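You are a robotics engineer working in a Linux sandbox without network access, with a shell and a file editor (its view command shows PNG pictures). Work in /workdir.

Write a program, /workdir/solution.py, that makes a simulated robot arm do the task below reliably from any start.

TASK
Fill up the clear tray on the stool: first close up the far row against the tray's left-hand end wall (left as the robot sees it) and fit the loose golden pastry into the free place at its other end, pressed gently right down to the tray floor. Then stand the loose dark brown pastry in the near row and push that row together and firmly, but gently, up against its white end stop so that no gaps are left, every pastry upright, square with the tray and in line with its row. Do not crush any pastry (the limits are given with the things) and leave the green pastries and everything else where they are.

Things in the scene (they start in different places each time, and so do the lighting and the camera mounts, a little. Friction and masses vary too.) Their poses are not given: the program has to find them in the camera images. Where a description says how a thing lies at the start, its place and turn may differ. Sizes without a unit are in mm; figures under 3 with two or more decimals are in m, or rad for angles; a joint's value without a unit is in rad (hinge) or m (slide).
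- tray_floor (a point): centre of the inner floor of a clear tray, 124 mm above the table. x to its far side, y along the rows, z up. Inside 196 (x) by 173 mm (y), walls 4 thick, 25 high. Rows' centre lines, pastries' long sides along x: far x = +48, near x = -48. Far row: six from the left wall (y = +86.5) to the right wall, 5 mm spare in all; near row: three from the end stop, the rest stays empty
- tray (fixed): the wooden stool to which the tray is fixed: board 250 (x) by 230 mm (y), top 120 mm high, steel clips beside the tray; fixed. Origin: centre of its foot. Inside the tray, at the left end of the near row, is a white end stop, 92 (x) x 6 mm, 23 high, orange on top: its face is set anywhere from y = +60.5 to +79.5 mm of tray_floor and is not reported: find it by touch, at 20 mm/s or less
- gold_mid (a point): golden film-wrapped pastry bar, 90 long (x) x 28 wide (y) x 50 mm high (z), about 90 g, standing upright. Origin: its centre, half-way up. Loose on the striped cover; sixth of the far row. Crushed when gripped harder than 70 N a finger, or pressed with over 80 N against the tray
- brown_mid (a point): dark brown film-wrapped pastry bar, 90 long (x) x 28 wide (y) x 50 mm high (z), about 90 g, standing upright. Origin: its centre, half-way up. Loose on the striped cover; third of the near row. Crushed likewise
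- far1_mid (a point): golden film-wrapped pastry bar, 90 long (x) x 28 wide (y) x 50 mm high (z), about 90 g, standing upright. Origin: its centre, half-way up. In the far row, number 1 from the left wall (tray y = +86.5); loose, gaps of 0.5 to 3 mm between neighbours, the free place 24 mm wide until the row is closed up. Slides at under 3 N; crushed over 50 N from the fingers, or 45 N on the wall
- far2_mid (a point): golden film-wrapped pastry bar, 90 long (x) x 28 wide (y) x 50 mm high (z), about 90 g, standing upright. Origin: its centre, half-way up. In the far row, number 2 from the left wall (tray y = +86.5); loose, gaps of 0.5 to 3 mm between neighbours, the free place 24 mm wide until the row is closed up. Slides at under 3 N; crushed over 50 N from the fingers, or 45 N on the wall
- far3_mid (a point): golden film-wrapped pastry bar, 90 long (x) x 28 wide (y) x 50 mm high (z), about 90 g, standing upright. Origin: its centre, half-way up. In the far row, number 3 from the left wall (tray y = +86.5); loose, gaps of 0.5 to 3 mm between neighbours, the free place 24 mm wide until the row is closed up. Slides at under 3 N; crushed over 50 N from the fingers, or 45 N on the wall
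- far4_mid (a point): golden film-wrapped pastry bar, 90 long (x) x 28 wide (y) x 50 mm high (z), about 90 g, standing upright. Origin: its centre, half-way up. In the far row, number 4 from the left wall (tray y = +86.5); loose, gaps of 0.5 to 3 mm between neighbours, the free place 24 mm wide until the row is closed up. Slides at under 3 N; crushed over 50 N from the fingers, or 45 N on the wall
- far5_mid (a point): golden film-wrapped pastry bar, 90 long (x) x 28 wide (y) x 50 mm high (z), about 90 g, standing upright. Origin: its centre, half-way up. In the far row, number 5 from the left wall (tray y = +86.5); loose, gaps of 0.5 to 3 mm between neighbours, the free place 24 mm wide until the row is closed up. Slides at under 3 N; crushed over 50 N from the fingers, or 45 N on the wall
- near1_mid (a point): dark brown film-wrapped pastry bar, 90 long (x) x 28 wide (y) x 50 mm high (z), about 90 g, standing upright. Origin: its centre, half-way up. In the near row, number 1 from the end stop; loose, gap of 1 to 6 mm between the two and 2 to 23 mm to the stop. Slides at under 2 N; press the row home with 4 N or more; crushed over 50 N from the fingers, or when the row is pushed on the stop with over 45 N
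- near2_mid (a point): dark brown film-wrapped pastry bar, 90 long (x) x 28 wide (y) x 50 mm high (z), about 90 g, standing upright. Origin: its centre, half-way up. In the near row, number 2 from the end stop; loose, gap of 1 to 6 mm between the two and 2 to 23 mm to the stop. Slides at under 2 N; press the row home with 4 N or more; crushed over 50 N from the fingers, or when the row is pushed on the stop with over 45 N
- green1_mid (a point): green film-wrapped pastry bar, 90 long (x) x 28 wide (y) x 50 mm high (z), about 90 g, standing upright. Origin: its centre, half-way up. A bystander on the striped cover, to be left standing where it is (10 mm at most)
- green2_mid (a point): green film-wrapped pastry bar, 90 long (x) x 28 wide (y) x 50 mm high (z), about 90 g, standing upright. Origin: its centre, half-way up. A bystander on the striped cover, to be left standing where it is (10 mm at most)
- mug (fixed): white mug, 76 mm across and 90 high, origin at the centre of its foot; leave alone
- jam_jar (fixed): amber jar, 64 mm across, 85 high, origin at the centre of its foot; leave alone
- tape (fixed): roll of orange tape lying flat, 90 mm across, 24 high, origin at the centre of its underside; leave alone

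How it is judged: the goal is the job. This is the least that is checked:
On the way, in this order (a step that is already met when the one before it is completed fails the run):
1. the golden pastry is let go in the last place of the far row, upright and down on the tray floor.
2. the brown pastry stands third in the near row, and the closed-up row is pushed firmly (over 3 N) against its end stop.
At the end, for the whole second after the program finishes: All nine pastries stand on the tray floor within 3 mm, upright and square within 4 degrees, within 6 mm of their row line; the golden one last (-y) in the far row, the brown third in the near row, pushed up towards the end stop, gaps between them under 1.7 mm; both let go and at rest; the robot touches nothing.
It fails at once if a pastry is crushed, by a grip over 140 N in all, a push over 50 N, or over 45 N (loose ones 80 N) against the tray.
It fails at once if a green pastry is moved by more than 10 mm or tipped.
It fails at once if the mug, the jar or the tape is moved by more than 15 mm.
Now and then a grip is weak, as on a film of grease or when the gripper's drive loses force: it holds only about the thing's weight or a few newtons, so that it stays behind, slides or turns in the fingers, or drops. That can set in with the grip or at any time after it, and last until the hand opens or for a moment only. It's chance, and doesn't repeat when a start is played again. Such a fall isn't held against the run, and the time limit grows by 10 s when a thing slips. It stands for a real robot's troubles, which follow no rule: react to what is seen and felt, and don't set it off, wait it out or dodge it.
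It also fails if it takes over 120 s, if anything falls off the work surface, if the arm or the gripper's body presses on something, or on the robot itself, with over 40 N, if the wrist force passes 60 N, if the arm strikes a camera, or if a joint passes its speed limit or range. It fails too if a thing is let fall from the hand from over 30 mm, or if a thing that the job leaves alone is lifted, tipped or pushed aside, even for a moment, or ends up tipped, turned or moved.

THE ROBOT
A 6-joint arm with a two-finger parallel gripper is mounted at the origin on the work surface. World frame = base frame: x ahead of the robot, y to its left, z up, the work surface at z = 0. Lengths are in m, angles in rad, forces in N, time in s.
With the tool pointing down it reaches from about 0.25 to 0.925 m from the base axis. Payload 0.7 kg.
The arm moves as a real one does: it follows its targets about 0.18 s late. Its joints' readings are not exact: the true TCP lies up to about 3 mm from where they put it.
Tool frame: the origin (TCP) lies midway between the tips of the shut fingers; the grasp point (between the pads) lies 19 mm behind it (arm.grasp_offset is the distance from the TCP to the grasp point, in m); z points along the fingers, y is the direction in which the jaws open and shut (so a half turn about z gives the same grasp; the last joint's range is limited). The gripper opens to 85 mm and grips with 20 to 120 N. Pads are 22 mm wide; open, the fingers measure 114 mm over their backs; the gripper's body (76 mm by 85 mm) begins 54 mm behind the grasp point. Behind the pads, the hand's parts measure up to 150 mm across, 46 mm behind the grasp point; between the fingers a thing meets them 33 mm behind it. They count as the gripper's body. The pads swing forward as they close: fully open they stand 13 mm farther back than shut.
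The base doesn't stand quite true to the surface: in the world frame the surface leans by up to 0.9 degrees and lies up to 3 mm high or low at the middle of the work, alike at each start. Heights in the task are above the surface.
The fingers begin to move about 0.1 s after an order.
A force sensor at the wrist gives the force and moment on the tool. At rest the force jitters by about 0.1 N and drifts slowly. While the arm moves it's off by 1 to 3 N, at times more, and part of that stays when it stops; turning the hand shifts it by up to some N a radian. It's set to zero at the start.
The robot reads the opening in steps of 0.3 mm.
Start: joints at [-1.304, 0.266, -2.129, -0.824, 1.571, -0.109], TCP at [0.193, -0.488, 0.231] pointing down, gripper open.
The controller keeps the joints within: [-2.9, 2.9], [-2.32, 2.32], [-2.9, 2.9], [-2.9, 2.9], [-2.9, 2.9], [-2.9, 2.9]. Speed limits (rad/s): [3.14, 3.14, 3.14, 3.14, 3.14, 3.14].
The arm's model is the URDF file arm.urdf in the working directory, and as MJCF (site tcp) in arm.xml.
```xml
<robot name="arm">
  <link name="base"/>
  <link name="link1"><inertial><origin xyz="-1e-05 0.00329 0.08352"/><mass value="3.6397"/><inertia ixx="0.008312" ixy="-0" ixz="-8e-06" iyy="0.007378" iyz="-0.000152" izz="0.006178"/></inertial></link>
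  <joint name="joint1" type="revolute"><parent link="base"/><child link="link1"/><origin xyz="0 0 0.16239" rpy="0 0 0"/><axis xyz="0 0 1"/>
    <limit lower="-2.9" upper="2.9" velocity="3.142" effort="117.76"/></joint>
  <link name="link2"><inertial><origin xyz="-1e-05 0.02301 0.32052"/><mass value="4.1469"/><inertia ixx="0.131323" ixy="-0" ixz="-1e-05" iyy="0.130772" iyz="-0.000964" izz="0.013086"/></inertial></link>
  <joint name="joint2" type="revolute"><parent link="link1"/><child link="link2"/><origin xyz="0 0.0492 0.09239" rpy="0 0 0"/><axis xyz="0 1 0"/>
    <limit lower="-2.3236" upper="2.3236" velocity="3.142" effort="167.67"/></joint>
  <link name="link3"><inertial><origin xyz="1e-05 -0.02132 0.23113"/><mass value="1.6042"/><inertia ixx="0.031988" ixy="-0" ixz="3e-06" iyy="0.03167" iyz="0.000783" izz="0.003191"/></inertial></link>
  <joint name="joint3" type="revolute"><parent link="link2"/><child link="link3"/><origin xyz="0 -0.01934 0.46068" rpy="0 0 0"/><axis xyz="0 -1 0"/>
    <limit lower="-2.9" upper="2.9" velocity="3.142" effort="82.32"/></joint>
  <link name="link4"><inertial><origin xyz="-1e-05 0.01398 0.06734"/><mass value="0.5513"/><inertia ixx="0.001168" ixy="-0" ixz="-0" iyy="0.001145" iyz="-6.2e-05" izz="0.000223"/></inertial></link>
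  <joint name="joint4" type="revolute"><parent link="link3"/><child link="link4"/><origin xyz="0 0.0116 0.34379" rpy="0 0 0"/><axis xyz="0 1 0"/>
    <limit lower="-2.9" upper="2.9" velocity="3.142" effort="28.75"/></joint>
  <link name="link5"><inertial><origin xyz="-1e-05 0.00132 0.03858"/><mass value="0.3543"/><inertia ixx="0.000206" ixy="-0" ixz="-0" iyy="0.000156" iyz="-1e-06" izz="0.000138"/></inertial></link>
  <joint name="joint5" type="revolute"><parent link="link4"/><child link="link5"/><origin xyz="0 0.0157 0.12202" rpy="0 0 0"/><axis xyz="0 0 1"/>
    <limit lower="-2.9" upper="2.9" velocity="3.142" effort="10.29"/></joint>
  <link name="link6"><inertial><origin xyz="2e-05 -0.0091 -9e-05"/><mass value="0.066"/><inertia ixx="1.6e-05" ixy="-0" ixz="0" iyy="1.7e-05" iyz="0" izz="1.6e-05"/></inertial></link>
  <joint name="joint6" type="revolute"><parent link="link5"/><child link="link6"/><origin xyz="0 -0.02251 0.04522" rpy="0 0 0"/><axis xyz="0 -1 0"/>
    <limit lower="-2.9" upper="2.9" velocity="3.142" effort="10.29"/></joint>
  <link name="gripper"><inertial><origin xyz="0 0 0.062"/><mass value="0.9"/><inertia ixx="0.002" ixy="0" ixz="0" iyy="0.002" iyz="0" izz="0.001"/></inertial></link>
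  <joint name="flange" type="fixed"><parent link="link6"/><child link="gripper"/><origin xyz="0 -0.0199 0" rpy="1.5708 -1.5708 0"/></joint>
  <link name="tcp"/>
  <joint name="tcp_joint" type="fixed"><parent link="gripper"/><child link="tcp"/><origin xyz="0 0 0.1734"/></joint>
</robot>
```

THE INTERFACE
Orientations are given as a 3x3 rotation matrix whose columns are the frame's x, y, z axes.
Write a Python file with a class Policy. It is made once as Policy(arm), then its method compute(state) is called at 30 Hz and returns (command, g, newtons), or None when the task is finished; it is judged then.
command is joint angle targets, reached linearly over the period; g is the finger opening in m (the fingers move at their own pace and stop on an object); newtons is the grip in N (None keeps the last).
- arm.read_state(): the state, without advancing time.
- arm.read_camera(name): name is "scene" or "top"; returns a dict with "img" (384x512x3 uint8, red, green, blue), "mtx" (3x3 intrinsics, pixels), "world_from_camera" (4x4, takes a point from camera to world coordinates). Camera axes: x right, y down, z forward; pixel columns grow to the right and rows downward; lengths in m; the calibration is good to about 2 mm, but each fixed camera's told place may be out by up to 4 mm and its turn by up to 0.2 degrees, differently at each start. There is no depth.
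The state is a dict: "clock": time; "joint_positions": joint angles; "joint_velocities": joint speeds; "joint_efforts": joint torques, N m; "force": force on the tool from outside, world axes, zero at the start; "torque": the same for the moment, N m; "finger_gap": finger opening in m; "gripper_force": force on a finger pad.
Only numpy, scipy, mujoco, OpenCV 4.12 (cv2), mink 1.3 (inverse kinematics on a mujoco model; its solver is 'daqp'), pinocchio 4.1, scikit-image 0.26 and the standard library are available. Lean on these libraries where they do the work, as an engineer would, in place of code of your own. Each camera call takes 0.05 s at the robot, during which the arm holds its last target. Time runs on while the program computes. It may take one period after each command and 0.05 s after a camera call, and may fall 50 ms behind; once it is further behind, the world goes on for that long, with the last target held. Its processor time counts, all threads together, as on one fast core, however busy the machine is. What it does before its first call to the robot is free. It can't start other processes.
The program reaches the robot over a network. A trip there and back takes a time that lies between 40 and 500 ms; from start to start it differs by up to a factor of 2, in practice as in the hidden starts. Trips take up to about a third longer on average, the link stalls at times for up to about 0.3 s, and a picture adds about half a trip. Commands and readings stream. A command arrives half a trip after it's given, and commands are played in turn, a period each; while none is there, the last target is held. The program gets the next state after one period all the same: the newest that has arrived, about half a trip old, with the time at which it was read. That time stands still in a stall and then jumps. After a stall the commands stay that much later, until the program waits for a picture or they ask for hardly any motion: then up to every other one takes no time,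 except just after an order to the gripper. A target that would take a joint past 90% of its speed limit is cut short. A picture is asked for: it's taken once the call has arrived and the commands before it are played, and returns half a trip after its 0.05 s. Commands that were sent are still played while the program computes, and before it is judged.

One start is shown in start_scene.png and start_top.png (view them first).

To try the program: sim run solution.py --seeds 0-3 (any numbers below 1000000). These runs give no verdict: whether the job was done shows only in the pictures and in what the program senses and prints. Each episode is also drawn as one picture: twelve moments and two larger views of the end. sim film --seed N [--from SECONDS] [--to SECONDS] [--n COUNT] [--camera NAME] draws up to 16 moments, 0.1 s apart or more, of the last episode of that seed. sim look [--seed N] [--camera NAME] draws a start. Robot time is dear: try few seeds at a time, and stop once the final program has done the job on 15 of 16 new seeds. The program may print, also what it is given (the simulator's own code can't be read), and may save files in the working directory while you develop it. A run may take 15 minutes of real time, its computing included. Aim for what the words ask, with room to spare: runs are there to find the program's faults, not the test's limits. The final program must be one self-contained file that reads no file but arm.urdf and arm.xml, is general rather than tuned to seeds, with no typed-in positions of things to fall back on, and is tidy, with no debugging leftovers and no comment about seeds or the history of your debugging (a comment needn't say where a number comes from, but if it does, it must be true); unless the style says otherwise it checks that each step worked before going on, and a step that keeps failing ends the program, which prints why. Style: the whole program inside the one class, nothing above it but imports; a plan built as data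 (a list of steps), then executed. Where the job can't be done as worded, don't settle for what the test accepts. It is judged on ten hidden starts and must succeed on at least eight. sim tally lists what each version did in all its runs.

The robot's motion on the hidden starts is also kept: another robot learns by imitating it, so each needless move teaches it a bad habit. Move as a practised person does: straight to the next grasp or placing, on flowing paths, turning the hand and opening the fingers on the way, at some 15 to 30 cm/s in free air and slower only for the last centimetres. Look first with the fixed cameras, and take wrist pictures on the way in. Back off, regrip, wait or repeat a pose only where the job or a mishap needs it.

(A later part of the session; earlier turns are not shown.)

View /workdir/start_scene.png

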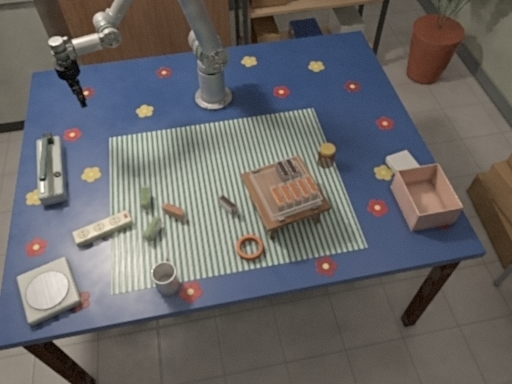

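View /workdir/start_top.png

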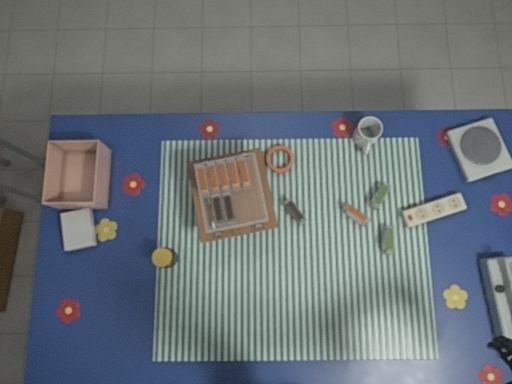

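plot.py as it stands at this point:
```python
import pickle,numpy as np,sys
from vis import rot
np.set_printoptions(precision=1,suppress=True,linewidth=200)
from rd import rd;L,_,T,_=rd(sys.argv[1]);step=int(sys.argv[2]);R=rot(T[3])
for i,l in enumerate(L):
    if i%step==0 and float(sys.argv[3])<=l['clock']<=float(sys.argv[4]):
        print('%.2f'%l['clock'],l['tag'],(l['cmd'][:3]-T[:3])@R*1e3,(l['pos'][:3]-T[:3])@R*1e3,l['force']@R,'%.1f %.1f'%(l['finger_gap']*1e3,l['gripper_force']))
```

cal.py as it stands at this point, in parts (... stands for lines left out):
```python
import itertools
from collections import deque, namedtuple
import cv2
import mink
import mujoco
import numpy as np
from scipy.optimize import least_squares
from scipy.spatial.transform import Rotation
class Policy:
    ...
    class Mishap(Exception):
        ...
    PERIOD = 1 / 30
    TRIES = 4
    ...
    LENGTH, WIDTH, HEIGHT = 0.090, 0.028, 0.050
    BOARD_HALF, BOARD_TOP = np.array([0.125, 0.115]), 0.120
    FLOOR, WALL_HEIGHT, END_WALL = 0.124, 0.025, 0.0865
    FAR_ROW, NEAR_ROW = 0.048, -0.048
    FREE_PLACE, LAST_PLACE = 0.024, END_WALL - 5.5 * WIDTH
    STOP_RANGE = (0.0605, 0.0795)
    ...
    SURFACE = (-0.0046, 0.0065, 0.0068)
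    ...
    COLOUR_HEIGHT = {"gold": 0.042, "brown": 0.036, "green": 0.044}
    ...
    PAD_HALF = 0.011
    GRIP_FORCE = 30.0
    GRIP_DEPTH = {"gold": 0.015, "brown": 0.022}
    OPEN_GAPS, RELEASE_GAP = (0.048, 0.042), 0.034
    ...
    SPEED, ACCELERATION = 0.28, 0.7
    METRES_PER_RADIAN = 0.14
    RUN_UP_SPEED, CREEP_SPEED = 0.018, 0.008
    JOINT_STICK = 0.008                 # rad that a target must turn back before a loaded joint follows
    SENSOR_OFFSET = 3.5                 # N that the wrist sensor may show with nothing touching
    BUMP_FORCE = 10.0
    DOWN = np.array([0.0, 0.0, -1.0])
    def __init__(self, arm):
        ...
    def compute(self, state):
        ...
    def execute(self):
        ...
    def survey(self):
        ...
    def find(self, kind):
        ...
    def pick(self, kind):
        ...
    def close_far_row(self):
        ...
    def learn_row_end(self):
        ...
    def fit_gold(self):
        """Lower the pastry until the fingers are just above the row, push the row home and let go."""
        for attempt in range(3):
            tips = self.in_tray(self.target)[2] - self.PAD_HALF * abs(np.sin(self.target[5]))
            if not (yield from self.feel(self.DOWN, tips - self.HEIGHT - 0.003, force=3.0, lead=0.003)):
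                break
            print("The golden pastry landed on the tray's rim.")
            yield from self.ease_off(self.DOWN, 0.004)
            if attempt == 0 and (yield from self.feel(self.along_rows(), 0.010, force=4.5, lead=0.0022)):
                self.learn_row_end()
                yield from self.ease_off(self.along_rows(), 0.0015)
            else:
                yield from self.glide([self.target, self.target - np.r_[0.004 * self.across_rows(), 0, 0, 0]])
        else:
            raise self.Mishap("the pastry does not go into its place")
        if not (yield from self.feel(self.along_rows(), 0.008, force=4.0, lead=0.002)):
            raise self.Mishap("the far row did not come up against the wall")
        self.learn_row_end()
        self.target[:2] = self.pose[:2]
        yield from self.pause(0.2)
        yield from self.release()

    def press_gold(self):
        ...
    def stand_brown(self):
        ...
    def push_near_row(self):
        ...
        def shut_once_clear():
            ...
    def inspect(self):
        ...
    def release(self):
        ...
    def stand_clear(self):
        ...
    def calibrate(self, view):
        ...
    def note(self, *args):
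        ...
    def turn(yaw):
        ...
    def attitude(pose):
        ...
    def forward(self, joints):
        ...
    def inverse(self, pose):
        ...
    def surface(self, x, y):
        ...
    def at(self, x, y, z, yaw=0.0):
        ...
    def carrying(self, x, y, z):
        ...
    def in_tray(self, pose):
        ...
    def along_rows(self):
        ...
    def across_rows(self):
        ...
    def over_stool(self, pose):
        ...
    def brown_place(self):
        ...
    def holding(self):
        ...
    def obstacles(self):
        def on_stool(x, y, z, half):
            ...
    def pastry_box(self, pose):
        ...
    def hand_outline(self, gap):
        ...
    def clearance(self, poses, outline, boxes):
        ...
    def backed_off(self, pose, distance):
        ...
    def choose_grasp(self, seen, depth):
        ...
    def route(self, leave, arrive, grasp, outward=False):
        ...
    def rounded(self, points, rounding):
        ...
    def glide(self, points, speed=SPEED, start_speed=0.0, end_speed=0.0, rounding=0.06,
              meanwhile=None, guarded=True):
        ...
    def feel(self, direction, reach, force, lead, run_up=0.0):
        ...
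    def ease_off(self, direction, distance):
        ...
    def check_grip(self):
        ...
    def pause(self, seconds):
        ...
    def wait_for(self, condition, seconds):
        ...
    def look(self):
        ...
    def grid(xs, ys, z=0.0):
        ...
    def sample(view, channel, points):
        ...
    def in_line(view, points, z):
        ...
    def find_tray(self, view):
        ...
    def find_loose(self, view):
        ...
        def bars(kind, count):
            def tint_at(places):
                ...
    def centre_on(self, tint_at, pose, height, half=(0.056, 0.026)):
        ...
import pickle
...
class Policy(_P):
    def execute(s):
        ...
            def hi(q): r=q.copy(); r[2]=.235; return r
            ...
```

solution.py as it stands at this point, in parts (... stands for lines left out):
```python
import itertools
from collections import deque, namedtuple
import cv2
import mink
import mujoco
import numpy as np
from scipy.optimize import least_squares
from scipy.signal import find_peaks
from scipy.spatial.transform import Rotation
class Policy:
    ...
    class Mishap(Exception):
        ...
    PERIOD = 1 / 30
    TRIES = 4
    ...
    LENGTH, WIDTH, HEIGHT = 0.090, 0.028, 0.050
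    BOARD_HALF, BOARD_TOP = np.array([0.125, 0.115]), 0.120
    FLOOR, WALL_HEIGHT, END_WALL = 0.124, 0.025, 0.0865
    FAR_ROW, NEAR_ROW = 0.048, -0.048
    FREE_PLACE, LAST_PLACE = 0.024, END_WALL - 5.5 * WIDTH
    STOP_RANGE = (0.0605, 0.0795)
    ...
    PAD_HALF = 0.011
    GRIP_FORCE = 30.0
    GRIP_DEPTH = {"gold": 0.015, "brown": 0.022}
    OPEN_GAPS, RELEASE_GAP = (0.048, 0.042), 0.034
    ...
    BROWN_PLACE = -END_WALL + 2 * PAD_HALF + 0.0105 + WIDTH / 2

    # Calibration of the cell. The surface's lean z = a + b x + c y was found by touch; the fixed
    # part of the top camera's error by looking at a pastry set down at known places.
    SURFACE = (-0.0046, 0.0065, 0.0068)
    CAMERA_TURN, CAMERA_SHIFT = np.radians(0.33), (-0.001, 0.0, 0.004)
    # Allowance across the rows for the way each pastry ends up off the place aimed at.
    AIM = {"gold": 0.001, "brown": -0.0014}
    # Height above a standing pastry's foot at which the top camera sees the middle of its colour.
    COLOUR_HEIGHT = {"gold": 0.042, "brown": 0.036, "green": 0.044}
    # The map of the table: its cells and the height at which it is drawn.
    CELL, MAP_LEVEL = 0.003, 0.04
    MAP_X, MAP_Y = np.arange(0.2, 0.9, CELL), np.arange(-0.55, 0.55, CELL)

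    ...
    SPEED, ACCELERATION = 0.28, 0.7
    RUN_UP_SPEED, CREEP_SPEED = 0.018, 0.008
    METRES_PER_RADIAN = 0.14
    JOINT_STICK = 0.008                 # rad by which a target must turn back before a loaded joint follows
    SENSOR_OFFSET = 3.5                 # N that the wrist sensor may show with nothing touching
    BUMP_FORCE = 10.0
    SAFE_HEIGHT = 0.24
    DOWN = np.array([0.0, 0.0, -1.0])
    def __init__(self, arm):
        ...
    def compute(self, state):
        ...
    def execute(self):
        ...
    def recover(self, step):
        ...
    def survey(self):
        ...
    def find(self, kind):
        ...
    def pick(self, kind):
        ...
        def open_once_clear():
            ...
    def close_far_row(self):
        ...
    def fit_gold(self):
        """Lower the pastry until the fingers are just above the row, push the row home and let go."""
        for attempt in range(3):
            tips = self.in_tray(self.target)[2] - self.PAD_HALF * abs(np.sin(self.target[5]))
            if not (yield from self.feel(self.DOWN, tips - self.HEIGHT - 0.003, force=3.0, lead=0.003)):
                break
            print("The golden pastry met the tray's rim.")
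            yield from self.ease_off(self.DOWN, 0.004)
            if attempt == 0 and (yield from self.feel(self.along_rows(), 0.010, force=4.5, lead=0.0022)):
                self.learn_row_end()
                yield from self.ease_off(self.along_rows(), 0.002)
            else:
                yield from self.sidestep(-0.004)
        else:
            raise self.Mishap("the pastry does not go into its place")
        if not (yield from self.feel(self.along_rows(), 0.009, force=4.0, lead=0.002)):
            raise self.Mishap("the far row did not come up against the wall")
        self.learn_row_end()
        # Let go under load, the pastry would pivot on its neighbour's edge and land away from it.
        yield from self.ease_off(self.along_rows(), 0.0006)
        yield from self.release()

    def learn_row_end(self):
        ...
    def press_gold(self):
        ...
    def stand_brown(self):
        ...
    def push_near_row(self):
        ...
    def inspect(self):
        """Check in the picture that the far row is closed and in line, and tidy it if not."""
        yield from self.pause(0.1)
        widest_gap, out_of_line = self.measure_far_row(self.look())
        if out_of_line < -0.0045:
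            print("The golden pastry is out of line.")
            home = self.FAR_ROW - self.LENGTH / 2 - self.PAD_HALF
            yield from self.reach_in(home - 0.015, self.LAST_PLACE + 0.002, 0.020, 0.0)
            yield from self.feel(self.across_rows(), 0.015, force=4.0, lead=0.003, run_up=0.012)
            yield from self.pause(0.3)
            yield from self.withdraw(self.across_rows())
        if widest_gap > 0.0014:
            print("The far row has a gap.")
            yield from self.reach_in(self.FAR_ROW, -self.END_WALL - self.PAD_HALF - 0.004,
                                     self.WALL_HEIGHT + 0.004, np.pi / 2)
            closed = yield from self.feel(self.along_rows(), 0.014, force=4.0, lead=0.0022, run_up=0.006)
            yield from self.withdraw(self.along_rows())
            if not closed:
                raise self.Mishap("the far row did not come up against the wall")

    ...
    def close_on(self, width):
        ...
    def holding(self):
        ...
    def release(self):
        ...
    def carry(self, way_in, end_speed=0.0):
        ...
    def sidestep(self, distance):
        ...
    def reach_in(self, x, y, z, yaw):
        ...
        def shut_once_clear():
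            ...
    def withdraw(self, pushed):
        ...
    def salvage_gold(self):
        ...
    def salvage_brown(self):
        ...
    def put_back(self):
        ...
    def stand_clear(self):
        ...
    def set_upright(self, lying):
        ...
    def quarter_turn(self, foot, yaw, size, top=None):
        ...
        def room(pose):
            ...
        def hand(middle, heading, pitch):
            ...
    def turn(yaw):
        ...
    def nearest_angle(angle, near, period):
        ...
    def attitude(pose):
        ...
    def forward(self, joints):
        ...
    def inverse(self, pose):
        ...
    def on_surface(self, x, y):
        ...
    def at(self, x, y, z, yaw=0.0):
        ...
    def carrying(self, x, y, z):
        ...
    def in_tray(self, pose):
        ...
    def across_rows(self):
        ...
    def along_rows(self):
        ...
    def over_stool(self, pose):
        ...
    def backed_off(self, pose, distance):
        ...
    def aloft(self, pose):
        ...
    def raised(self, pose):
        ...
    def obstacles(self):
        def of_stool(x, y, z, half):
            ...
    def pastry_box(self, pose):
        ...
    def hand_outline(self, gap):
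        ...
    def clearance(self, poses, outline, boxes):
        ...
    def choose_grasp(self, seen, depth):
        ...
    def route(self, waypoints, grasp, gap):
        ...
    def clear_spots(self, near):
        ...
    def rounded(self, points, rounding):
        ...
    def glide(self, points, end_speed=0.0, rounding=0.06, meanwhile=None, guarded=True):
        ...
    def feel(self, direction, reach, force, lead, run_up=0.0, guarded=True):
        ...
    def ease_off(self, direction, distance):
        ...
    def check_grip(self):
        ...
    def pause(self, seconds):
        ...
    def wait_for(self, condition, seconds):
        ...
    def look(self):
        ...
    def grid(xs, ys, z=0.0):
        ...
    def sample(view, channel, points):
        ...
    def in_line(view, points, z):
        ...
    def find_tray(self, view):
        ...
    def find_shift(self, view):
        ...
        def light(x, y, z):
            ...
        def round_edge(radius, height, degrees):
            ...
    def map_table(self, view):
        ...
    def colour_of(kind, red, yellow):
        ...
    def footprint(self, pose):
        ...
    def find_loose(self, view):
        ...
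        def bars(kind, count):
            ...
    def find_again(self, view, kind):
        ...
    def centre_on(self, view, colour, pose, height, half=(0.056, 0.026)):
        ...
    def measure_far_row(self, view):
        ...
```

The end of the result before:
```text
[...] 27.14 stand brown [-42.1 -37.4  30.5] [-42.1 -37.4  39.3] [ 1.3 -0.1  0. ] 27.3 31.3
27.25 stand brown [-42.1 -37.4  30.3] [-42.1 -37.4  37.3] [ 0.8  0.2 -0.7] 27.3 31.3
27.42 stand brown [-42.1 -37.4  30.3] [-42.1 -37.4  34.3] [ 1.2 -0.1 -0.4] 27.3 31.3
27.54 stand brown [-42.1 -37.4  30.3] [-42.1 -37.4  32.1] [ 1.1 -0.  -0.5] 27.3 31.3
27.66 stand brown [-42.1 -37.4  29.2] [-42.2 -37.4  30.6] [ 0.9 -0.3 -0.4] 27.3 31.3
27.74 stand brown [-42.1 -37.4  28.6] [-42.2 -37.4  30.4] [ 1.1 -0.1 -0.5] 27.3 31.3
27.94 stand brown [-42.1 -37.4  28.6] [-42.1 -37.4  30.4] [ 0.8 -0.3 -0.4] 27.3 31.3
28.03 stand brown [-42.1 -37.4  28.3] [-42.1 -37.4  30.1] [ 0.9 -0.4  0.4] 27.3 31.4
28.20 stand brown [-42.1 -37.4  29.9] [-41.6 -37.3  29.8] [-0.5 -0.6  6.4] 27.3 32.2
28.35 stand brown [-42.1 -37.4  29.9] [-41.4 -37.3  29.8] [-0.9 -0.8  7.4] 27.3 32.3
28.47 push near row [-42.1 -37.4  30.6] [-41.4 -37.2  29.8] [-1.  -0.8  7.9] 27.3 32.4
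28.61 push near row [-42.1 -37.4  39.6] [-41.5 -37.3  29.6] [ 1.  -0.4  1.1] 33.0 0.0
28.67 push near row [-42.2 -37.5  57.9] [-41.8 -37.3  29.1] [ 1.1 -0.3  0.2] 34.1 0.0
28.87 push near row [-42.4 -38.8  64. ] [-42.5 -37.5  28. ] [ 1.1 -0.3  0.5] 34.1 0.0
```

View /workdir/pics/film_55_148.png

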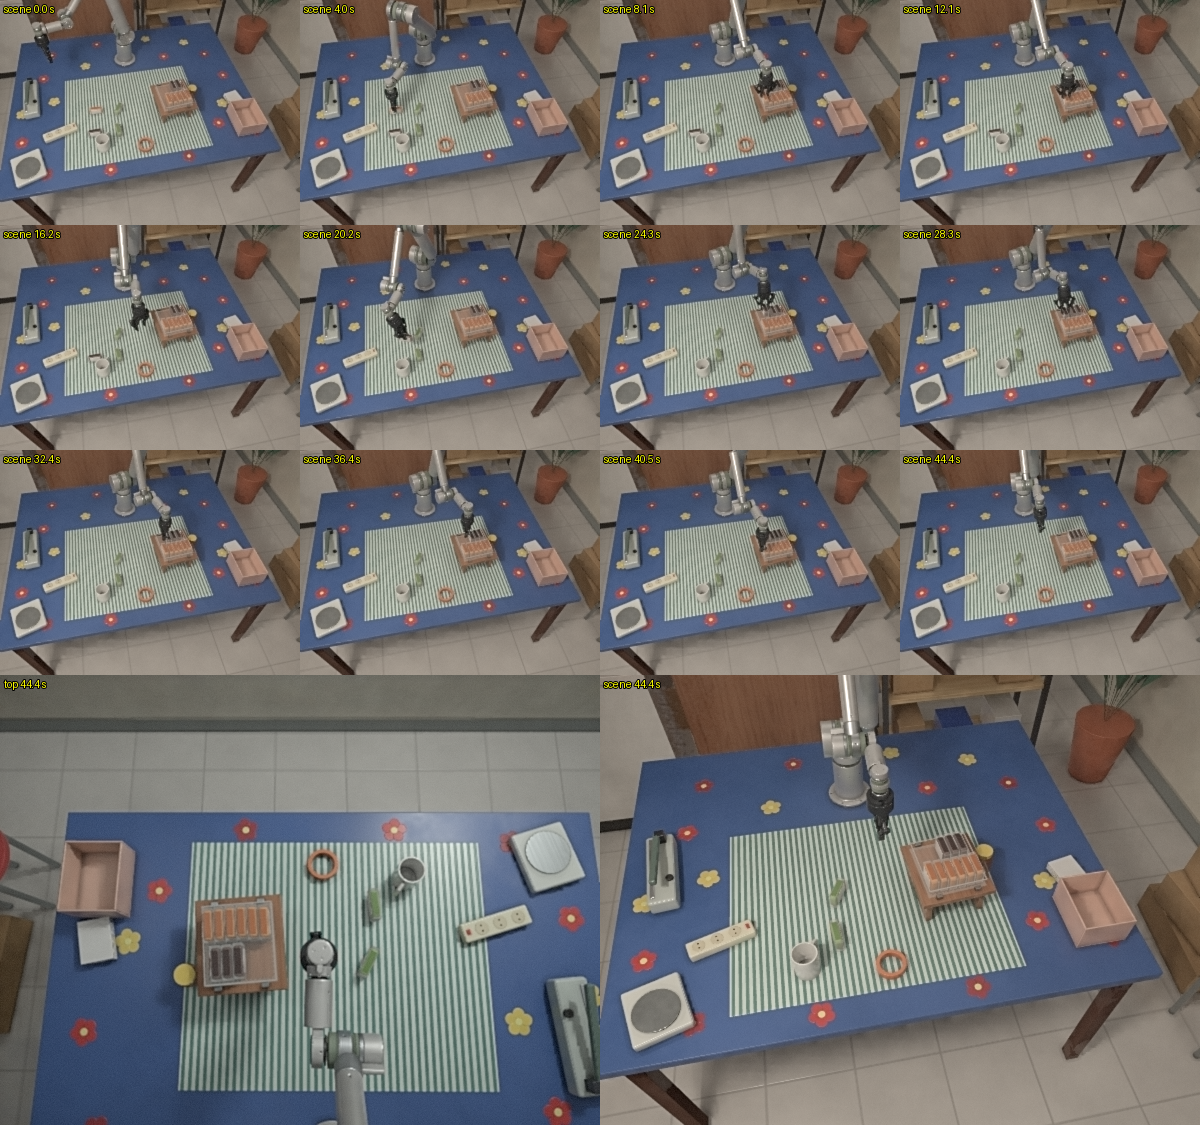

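```bash
cd /workdir && python - <<'E'
s=open('solution.py').read()
def sub(a,b):
    global s
    assert s.count(a)==1,a; s=s.replace(a,b)
sub("""        # Let go under load, the pastry would pivot on its neighbour's edge and land away from it.
        yield from self.ease_off(self.along_rows(), 0.0006)
""","""        self.target[:2] = self.pose[:2]
        yield from self.pause(0.15)
""")
sub("0.009, force=4.0, lead=0.002","0.009, force=3.5, lead=0.002")
sub("widest_gap > 0.0014","widest_gap > 0.0016")
sub('"brown": -0.0014','"brown": -0.0008')
open('solution.py','w').write(s)
E
cat > inj.py <<'E'

_R=Policy
class Policy(_R):
    """drops: list of (tag, condition on commanded tray position in mm)"""
    def compute(s,st):
        r=super().compute(st)
        if r is None or s.tray is None: return r
        if not hasattr(s,'todo'): s.todo=list(DROPS); s.left=0
        p=s.in_tray(s.target)*1e3
        if s.todo and s.held and s.tag==s.todo[0][0] and s.todo[0][1](*p):
            s.todo.pop(0); s.left=9; print('  inject %.1f'%st['clock'],p.round())
        if s.left: s.left-=1; return r[0],0.030,r[2]
        return r
E
inj(){ (cat solution.py devtail.py inj.py; echo "DROPS=$2") > dev.py; sim run dev.py --seeds $1; }
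mv runs/* runs_v2c/
inj 20 "[('close far row',lambda x,y,z:y>-79),('stand brown',lambda x,y,z:y>-50 and z<60)]"
inj 21 "[('close far row',lambda x,y,z:y>-100)]"
```

```text
seed 20: ran (54.49 s, 0.21 s of it while the program computed)
  peaks (forces smoothed over 0.04 s; joint_speed as a share of its limit): {'wrist_N': 17.32, 'joint_speed': 0.63}
  printed:
      log 562_143
      inject 6.8 [ 48. -79.  66.]
    The golden pastry met the tray's rim.
    The golden pastry met the tray's rim.
    The golden pastry met the tray's rim.
    16.8 s, fit gold: the pastry does not go into its place.
      inject 44.1 [-49. -40.  59.]
    45.0 s, stand brown: the pastry slipped out of the fingers.
      gap, x [ 0.5 -4.1]  | pick gold 4.1s shift [1. 7.] | pick gold 28.3s shift [1.  7.3] | fit gold 37.2s shift [1.1 3. ] | press gold 38.9s
    The tray is filled.
seed 20 drawn, picture: /workdir/pics/film_56_20.png
1 run
seed 21: ran (20.22 s, 0.22 s of it while the program computed)
  peaks (forces smoothed over 0.04 s; joint_speed as a share of its limit): {'wrist_N': 7.01, 'joint_speed': 0.26}
  printed:
      log 486_257
      inject 6.4 [  45. -100.   75.]
    7.3 s, close far row: the pastry slipped out of the fingers.
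    13.6 s, press gold: the golden pastry is not in its place.
    The gold pastry lies on its side.
    16.0 s, find gold: there is no room to stand the pastry up.
    The gold pastry lies on its side.
    16.8 s, find gold: there is no room to stand the pastry up.
    The gold pastry lies on its side.
    17.6 s, find gold: there is no room to stand the pastry up.
    The gold pastry lies on its side.
    18.4 s, find gold: there is no room to stand the pastry up.
    Giving up: 'find gold' failed 4 times.
seed 21 drawn, picture: /workdir/pics/film_57_21.png
1 run
```

```bash
cd /workdir && python plot.py 562_143 5 6.5 20 | cut -c1-130; python plot.py 486_257 3 6.0 9 | cut -c1-130
```

View /workdir/pics/film_57_21.png

```text
6.71 close far row [ 49.4 -72.3  65.6] [ 47.1 -87.4  70.1] [-1.4 -0.4 -0.5] 27.3 31.2
6.89 close far row [ 49.4 -69.3  65.6] [ 48.7 -82.1  68.1] [-1.  -1.1 -0.5] 27.3 31.2
7.03 close far row [ 49.4 -66.3  65.6] [ 49.3 -78.7  66.7] [-1.4 -1.1 -0.3] 27.3 31.2
7.22 close far row [ 49.4 -64.4  65.6] [ 49.5 -75.1  65.8] [-1.  -0.9 -0.3] 27.3 31.2
7.39 close far row [ 49.4 -64.4  65.6] [ 49.3 -71.9  65.6] [-1.2 -1.2 -0.1] 29.9 0.0
7.51 close far row [ 49.4 -64.4  65.6] [ 49.2 -69.7  65.6] [-1.2 -1.   0.1] 29.9 0.0
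7.72 close far row [ 49.4 -64.2  65.6] [ 49.5 -66.   65.8] [-1.1 -1.4 -0.4] 27.3 29.1
7.89 close far row [ 49.4 -62.9  65.6] [ 49.4 -64.7  65.6] [-0.9 -1.4 -0.3] 27.3 29.1
8.04 fit gold [ 49.4 -62.9  64.3] [ 49.7 -64.5  65.8] [-1.1 -1.4 -0.5] 27.3 29.1
8.22 fit gold [ 49.4 -62.9  63.3] [ 50.2 -64.5  66.3] [-0.8 -1.5  1.6] 28.1 9.2
8.38 fit gold [ 49.4 -62.9  63.3] [ 50.2 -63.9  66.3] [-0.9 -1.9  0.8] 28.3 5.8
8.54 fit gold [ 49.4 -62.9  63. ] [ 50.1 -63.1  66. ] [-0.9 -1.7  1.7] 28.3 5.8
8.68 fit gold [ 49.4 -62.9  61.9] [ 50.  -63.   64.8] [-1.1 -1.7  1.7] 28.6 5.8
8.88 fit gold [ 49.4 -62.9  61.7] [ 50.7 -62.9  64.7] [-2.6 -0.8  4.2] 27.3 29.3
9.06 fit gold [ 49.4 -62.9  73.6] [ 51.1 -62.9  64.6] [-3.4 -0.6  7.9] 27.3 30.0
9.20 fit gold [ 49.4 -62.9  68.7] [ 51.5 -62.8  64.6] [-3.5 -0.1 10. ] 27.3 30.4
9.29 fit gold [ 49.4 -62.9  68.7] [ 51.6 -62.8  64.6] [-4.2  0.2 10.5] 27.3 30.5
9.56 fit gold [ 49.4 -62.9  68.7] [ 47.  -62.9  66. ] [-0.8 -1.  -0.6] 27.3 29.1
9.72 fit gold [ 49.4 -62.9  68.7] [ 47.8 -62.9  68. ] [-0.9 -1.1 -0.9] 27.3 29.1
9.89 fit gold [ 49.4 -61.9  68.7] [ 49.1 -62.9  68.9] [-1.  -1.2 -0.7] 27.3 29.1
10.04 fit gold [ 49.4 -60.7  68.7] [ 49.4 -62.9  69.2] [-1.1 -1.  -0.6] 27.3 29.1
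10.18 fit gold [ 49.4 -60.5  68.7] [ 49.5 -62.9  69.3] [-1.3 -1.  -0.6] 27.3 29.1
10.38 fit gold [ 49.4 -59.4  68.7] [ 49.4 -61.8  69.3] [-1.3 -2.4 -0.2] 27.3 29.2
10.55 fit gold [ 49.4 -58.7  68.7] [ 49.3 -61.   69.3] [-1.  -2.1 -0.4] 27.3 29.2
10.72 fit gold [ 49.4 -58.5  68.7] [ 49.3 -60.7  69.3] [-0.9 -3.1 -0.4] 27.3 29.3
10.89 fit gold [ 49.4 -58.1  68.7] [ 49.4 -60.3  69.4] [-0.6 -5.9  0.6] 27.3 29.7
11.04 fit gold [ 49.4 -67.2  68.7] [ 49.5 -60.   69.5] [-1.1 -7.5  0.2] 27.3 29.9
11.20 fit gold [ 49.4 -62.2  68.7] [ 49.5 -60.   69.5] [-0.9 -8.2  0.8] 27.3 30.0
11.36 fit gold [ 49.4 -62.2  68.7] [ 49.5 -60.3  69.5] [-1.4 -2.1 -0.3] 27.3 29.3
11.56 fit gold [ 49.4 -62.2  68.7] [ 49.7 -61.6  69.5] [-1.  -1.2 -0.7] 27.3 29.2
11.72 fit gold [ 49.4 -62.2  68.4] [ 49.6 -61.5  68.9] [-1.  -0.9 -0.7] 27.3 29.2
11.86 fit gold [ 49.4 -62.2  67.1] [ 49.6 -61.5  68.8] [-1.2 -0.7 -0.8] 27.3 29.2
12.06 fit gold [ 49.4 -62.2  65.8] [ 49.6 -61.6  68.8] [-1.5 -0.9 -0.7] 27.3 29.2
12.21 fit gold [ 49.4 -62.2  65.3] [ 49.7 -61.6  68.4] [-1.1 -1.1 -0.6] 27.3 29.2
12.37 fit gold [ 49.4 -62.2  64.8] [ 50.2 -61.6  67.8] [-1.2 -1.1 -0.6] 27.3 29.2
12.56 fit gold [ 49.4 -62.2  64.2] [ 50.3 -62.2  66.6] [-1.5 -1.  -0.7] 27.3 29.2
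12.69 fit gold [ 49.4 -62.2  62.8] [ 49.8 -62.2  65.6] [-1.2 -1.2 -0.5] 27.3 29.2
12.88 fit gold [ 49.4 -62.2  62. ] [ 49.6 -62.2  64.9] [-1.1 -1.1 -0.9] 27.3 29.2
13.03 fit gold [ 49.4 -62.2  61.6] [ 49.8 -62.2  64.6] [-1.6 -0.3  1.9] 27.3 29.6
13.21 fit gold [ 49.4 -62.2  73.6] [ 50.5 -62.2  64.5] [-3.2  0.9  7. ] 27.3 30.6
13.38 fit gold [ 49.4 -62.2  68.6] [ 51.  -62.1  64.4] [-3.7  1.5  9.2] 27.3 31.0
13.47 fit gold [ 49.4 -62.2  68.6] [ 51.1 -62.1  64.4] [-3.5  1.4  9.9] 27.3 31.1
13.64 fit gold [ 49.4 -62.2  68.6] [ 47.1 -62.2  64.8] [-1.6 -1.1 -0.3] 27.3 29.2
13.89 fit gold [ 49.4 -62.2  68.6] [ 47.6 -62.3  65.8] [-0.8 -0.8 -0.8] 27.3 29.2
14.03 fit gold [ 45.6 -62.2  68.6] [ 48.3 -62.3  66.4] [-1.2 -1.1 -1.1] 27.3 29.2
14.22 fit gold [ 45.4 -62.2  67.5] [ 49.1 -62.3  68. ] [-1.1 -0.9 -0.7] 27.3 29.2
14.38 fit gold [ 45.4 -62.2  66.2] [ 49.5 -62.3  69.2] [-1.  -0.8 -0.9] 27.3 29.2
14.55 fit gold [ 45.4 -62.2  66.2] [ 48.2 -62.3  70.5] [-1.2 -0.9 -0.8] 27.3 29.2
14.68 fit gold [ 45.4 -62.2  66.1] [ 46.6 -62.3  69.1] [-1.  -1.2 -0.7] 27.3 29.2
14.88 fit gold [ 45.4 -62.2  65.5] [ 46.  -62.3  68.5] [-1.2 -1.  -0.4] 27.3 29.2
15.02 fit gold [ 45.4 -62.2  65.4] [ 45.8 -62.3  68.4] [-1.1 -0.9 -0.4] 27.3 29.2
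15.22 fit gold [ 45.4 -62.2  64.8] [ 45.7 -62.3  67.6] [-1.1 -1.2 -0.3] 27.3 29.2
15.38 fit gold [ 45.4 -62.2  63.5] [ 45.5 -62.3  66.2] [-0.9 -1.3 -0.4] 27.3 29.2
15.56 fit gold [ 45.4 -62.2  62.6] [ 45.5 -62.3  65.6] [-1.2 -0.8 -0.4] 27.3 29.2
15.72 fit gold [ 45.4 -62.2  61.8] [ 45.5 -62.3  64.8] [-1.2 -1.  -0.8] 27.3 29.2
15.85 fit gold [ 45.4 -62.2  73.5] [ 46.  -62.3  64.6] [-2.1 -0.   4.1] 27.3 30.0
16.02 fit gold [ 45.4 -62.2  68.6] [ 46.6 -62.3  64.5] [-3.   0.7  7.4] 27.3 30.6
16.17 fit gold [ 45.4 -62.2  68.6] [ 47.  -62.3  64.4] [-3.2  1.4  9.3] 27.3 31.0
16.38 fit gold [ 45.4 -62.2  68.6] [ 43.1 -62.3  64.8] [-1.3 -1.1 -0.2] 27.3 29.2
16.56 fit gold [ 45.4 -62.2  68.6] [ 43.2 -62.4  65.4] [-1.1 -1.3 -0.5] 27.3 29.2
16.68 fit gold [ 43.1 -62.2  68.6] [ 43.8 -62.3  66. ] [-1.  -0.8 -0.6] 27.3 29.2
16.87 fit gold [ 41.4 -62.2  70.2] [ 44.8 -62.3  67.4] [-1.  -1.2 -0.7] 27.3 29.2
17.01 fit gold [ 41.4 -62.2  87.6] [ 45.1 -62.3  68.2] [-0.9 -1.2 -0.8] 27.3 29.2
17.22 fit gold [ 38.2 -66.9 106.8] [ 45.2 -62.3  71. ] [-1.  -1.2 -0.3] 27.3 29.2
17.35 fit gold [ 24.  -87.3 115.6] [ 43.4 -62.4  73. ] [-0.6 -1.4 -0.5] 27.3 29.2
17.51 fit gold [  -1.  -123.4  116. ] [ 39.3 -62.4  83.7] [-1.2 -1.2 -0.7] 27.3 29.2
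17.70 fit gold [ -27.5 -161.8  116. ] [ 36.7 -67.5 106.1] [-0.9 -0.6 -0.7] 27.3 29.2
17.88 fit gold [ -54.1 -200.1  116. ] [ 24.7 -88.6 116.3] [ 0.3 -0.3 -1. ] 27.3 29.2
18.00 fit gold [ -79.  -236.1  116. ] [   6.4 -113.6  116.3] [-0.6 -0.5 -0.4] 27.3 29.2
18.23 fit gold [ -94.9 -259.1  108.7] [ -28.5 -164.7  116.9] [-0.8 -1.  -0.1] 27.3 29.2
18.39 fit gold [-101.9 -269.2   86.9] [ -54.9 -202.9  116.9] [-1.1 -1.7 -0.9] 27.3 29.2
18.55 fit gold [-102.4 -269.9   47.4] [ -76.7 -234.4  116.6] [-1.2 -0.8  0.2] 27.3 29.2
18.73 fit gold [-102.4 -269.9    0.8] [ -93.1 -258.3  110.1] [-2.3 -1.7 -0.1] 27.3 29.2
18.89 fit gold [-102.4 -269.9  -35.6] [ -99.5 -268.7   90. ] [-1.1 -1.2 -0.3] 27.3 29.2
19.05 fit gold [-102.4 -269.9  -55.2] [-100.2 -271.1   53.7] [-1.  -1.   0.1] 27.3 29.2
19.21 fit gold [-102.4 -269.9  -65.2] [-100.8 -271.1   11.7] [-0.8 -0.9 -1.8] 27.3 29.2
19.39 fit gold [-102.4 -269.9  -69.9] [-100.7 -271.2  -24.4] [-1.6 -1.  -0.4] 27.3 29.2
19.52 fit gold [-102.4 -269.9  -70.8] [-101.  -271.1  -43.5] [-1.  -0.9 -0.6] 27.3 29.2
19.69 fit gold [-102.4 -269.9  -70.8] [-101.1 -271.   -57.7] [-0.8 -1.  -0.9] 27.3 29.2
19.87 fit gold [-102.4 -269.9  -70.8] [-101.9 -270.6  -66.7] [-0.9 -0.8 -0.7] 27.3 29.2
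6.03 close far row [  48.  -165.5   73.9] [  61.4 -281.1   39.9] [-0.6 -0.3 -0.9] 27.3 31.3
6.13 close far row [  45.5 -143.4   78.6] [  56.9 -259.5   44.5] [-0.8  0.9 -0. ] 27.3 31.3
6.25 close far row [  43.8 -124.5   80. ] [  52.5 -234.4   50.4] [-1.1 -0.  -1.2] 27.3 31.3
6.33 close far row [  43.  -110.4   78. ] [  50.5 -216.5   55.3] [-0.3  0.1 -0.9] 27.3 31.3
6.43 close far row [  42.8 -101.2   73.6] [  48.  -194.9   61.2] [-0.6  0.8 -1.6] 27.3 31.3
6.53 close far row [ 42.8 -95.2  70.1] [  45.5 -173.4   67. ] [ 0.6 -0.5 -0.6] 27.3 31.3
6.63 close far row [ 42.8 -91.1  67.8] [  43.3 -151.9   71.8] [-0.1  0.6 -1.5] 27.3 31.3
6.73 close far row [ 42.8 -88.5  66.3] [  41.5 -132.5   75.3] [-0.6  0.4 -1.4] 27.3 31.3
6.82 close far row [ 42.8 -86.7  65.6] [  40.9 -119.2   77.2] [-0.5  0.7 -0.5] 27.3 31.3
6.95 close far row [ 42.8 -84.9  65.6] [  40.7 -104.6   73.6] [-0.5  0.7 -0.3] 29.9 0.0
7.02 close far row [ 42.8 -83.1  65.6] [ 41.2 -99.7  71.3] [ 0.1  1.  -0. ] 29.9 0.0
7.16 close far row [ 42.8 -81.3  65.6] [ 42.  -93.2  68. ] [ 0.3  0.5 -0. ] 29.4 0.0
7.22 close far row [ 42.8 -79.5  65.6] [ 42.3 -91.   67. ] [-0.1  0.5 -0. ] 20.5 0.0
7.34 close far row [ 42.8 -79.5  65.6] [ 42.5 -88.1  65.8] [ 0.1  0.  -0.2] 2.9 0.0
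7.39 close far row [ 42.8 -79.5  65.6] [ 42.6 -87.1  65.7] [ 0.2 -0.1 -0. ] 0.0 0.0
7.56 close far row [ 42.8 -79.5  65.6] [ 42.9 -83.8  65.8] [0.1 0.2 0.2] 0.0 0.0
7.65 close far row [ 44.3 -77.7  65.6] [ 43.1 -82.   65.9] [-0.2  0.1  0.2] 0.0 0.0
7.74 close far row [ 45.4 -76.3  65.6] [ 43.2 -80.4  66. ] [-0.3  0.2  0.2] 1.3 0.0
7.85 close far row [ 45.4 -76.3  64.8] [ 43.3 -79.6  66. ] [-0.   0.4  0.2] 17.2 0.0
7.96 close far row [ 45.4 -76.3  64. ] [ 43.3 -79.4  66.1] [-0.1  0.3  0.3] 33.3 0.0
8.05 close far row [ 45.4 -76.3  63.2] [ 43.2 -79.3  65.9] [-0.4  0.   0.1] 47.1 0.0
8.14 close far row [ 45.4 -76.3  62.4] [ 44.  -78.4  65.9] [-0.2  0.3  0.2] 55.9 0.0
8.25 close far row [ 45.4 -76.3  61.6] [ 45.  -77.   65.7] [-0.1  0.2 -0. ] 55.9 0.0
8.36 close far row [ 45.4 -76.3  61. ] [ 45.2 -76.5  65. ] [-0.  -0.1 -0.2] 55.9 0.0
8.46 close far row [ 45.4 -76.3  60.2] [ 45.1 -76.4  64. ] [-0.2 -0.2  0.2] 55.9 0.0
8.56 close far row [ 45.4 -76.3  59.4] [ 45.2 -76.4  63.4] [-0.   0.1  0.1] 55.9 0.0
8.63 close far row [ 45.4 -76.3  59.2] [ 45.7 -76.2  63.2] [-0.4  0.1 -0.2] 55.9 0.0
8.76 close far row [ 45.4 -76.3  58.8] [ 46.4 -76.   62.8] [-0.1 -0.1 -0.1] 55.9 0.0
8.86 close far row [ 45.4 -76.3  58.4] [ 46.9 -75.8  62.4] [ 0.  0. -0.] 55.9 0.0
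8.97 close far row [ 45.4 -76.3  57.8] [ 46.9 -75.8  61.6] [-0.2 -0.1  0. ] 55.9 0.0
```

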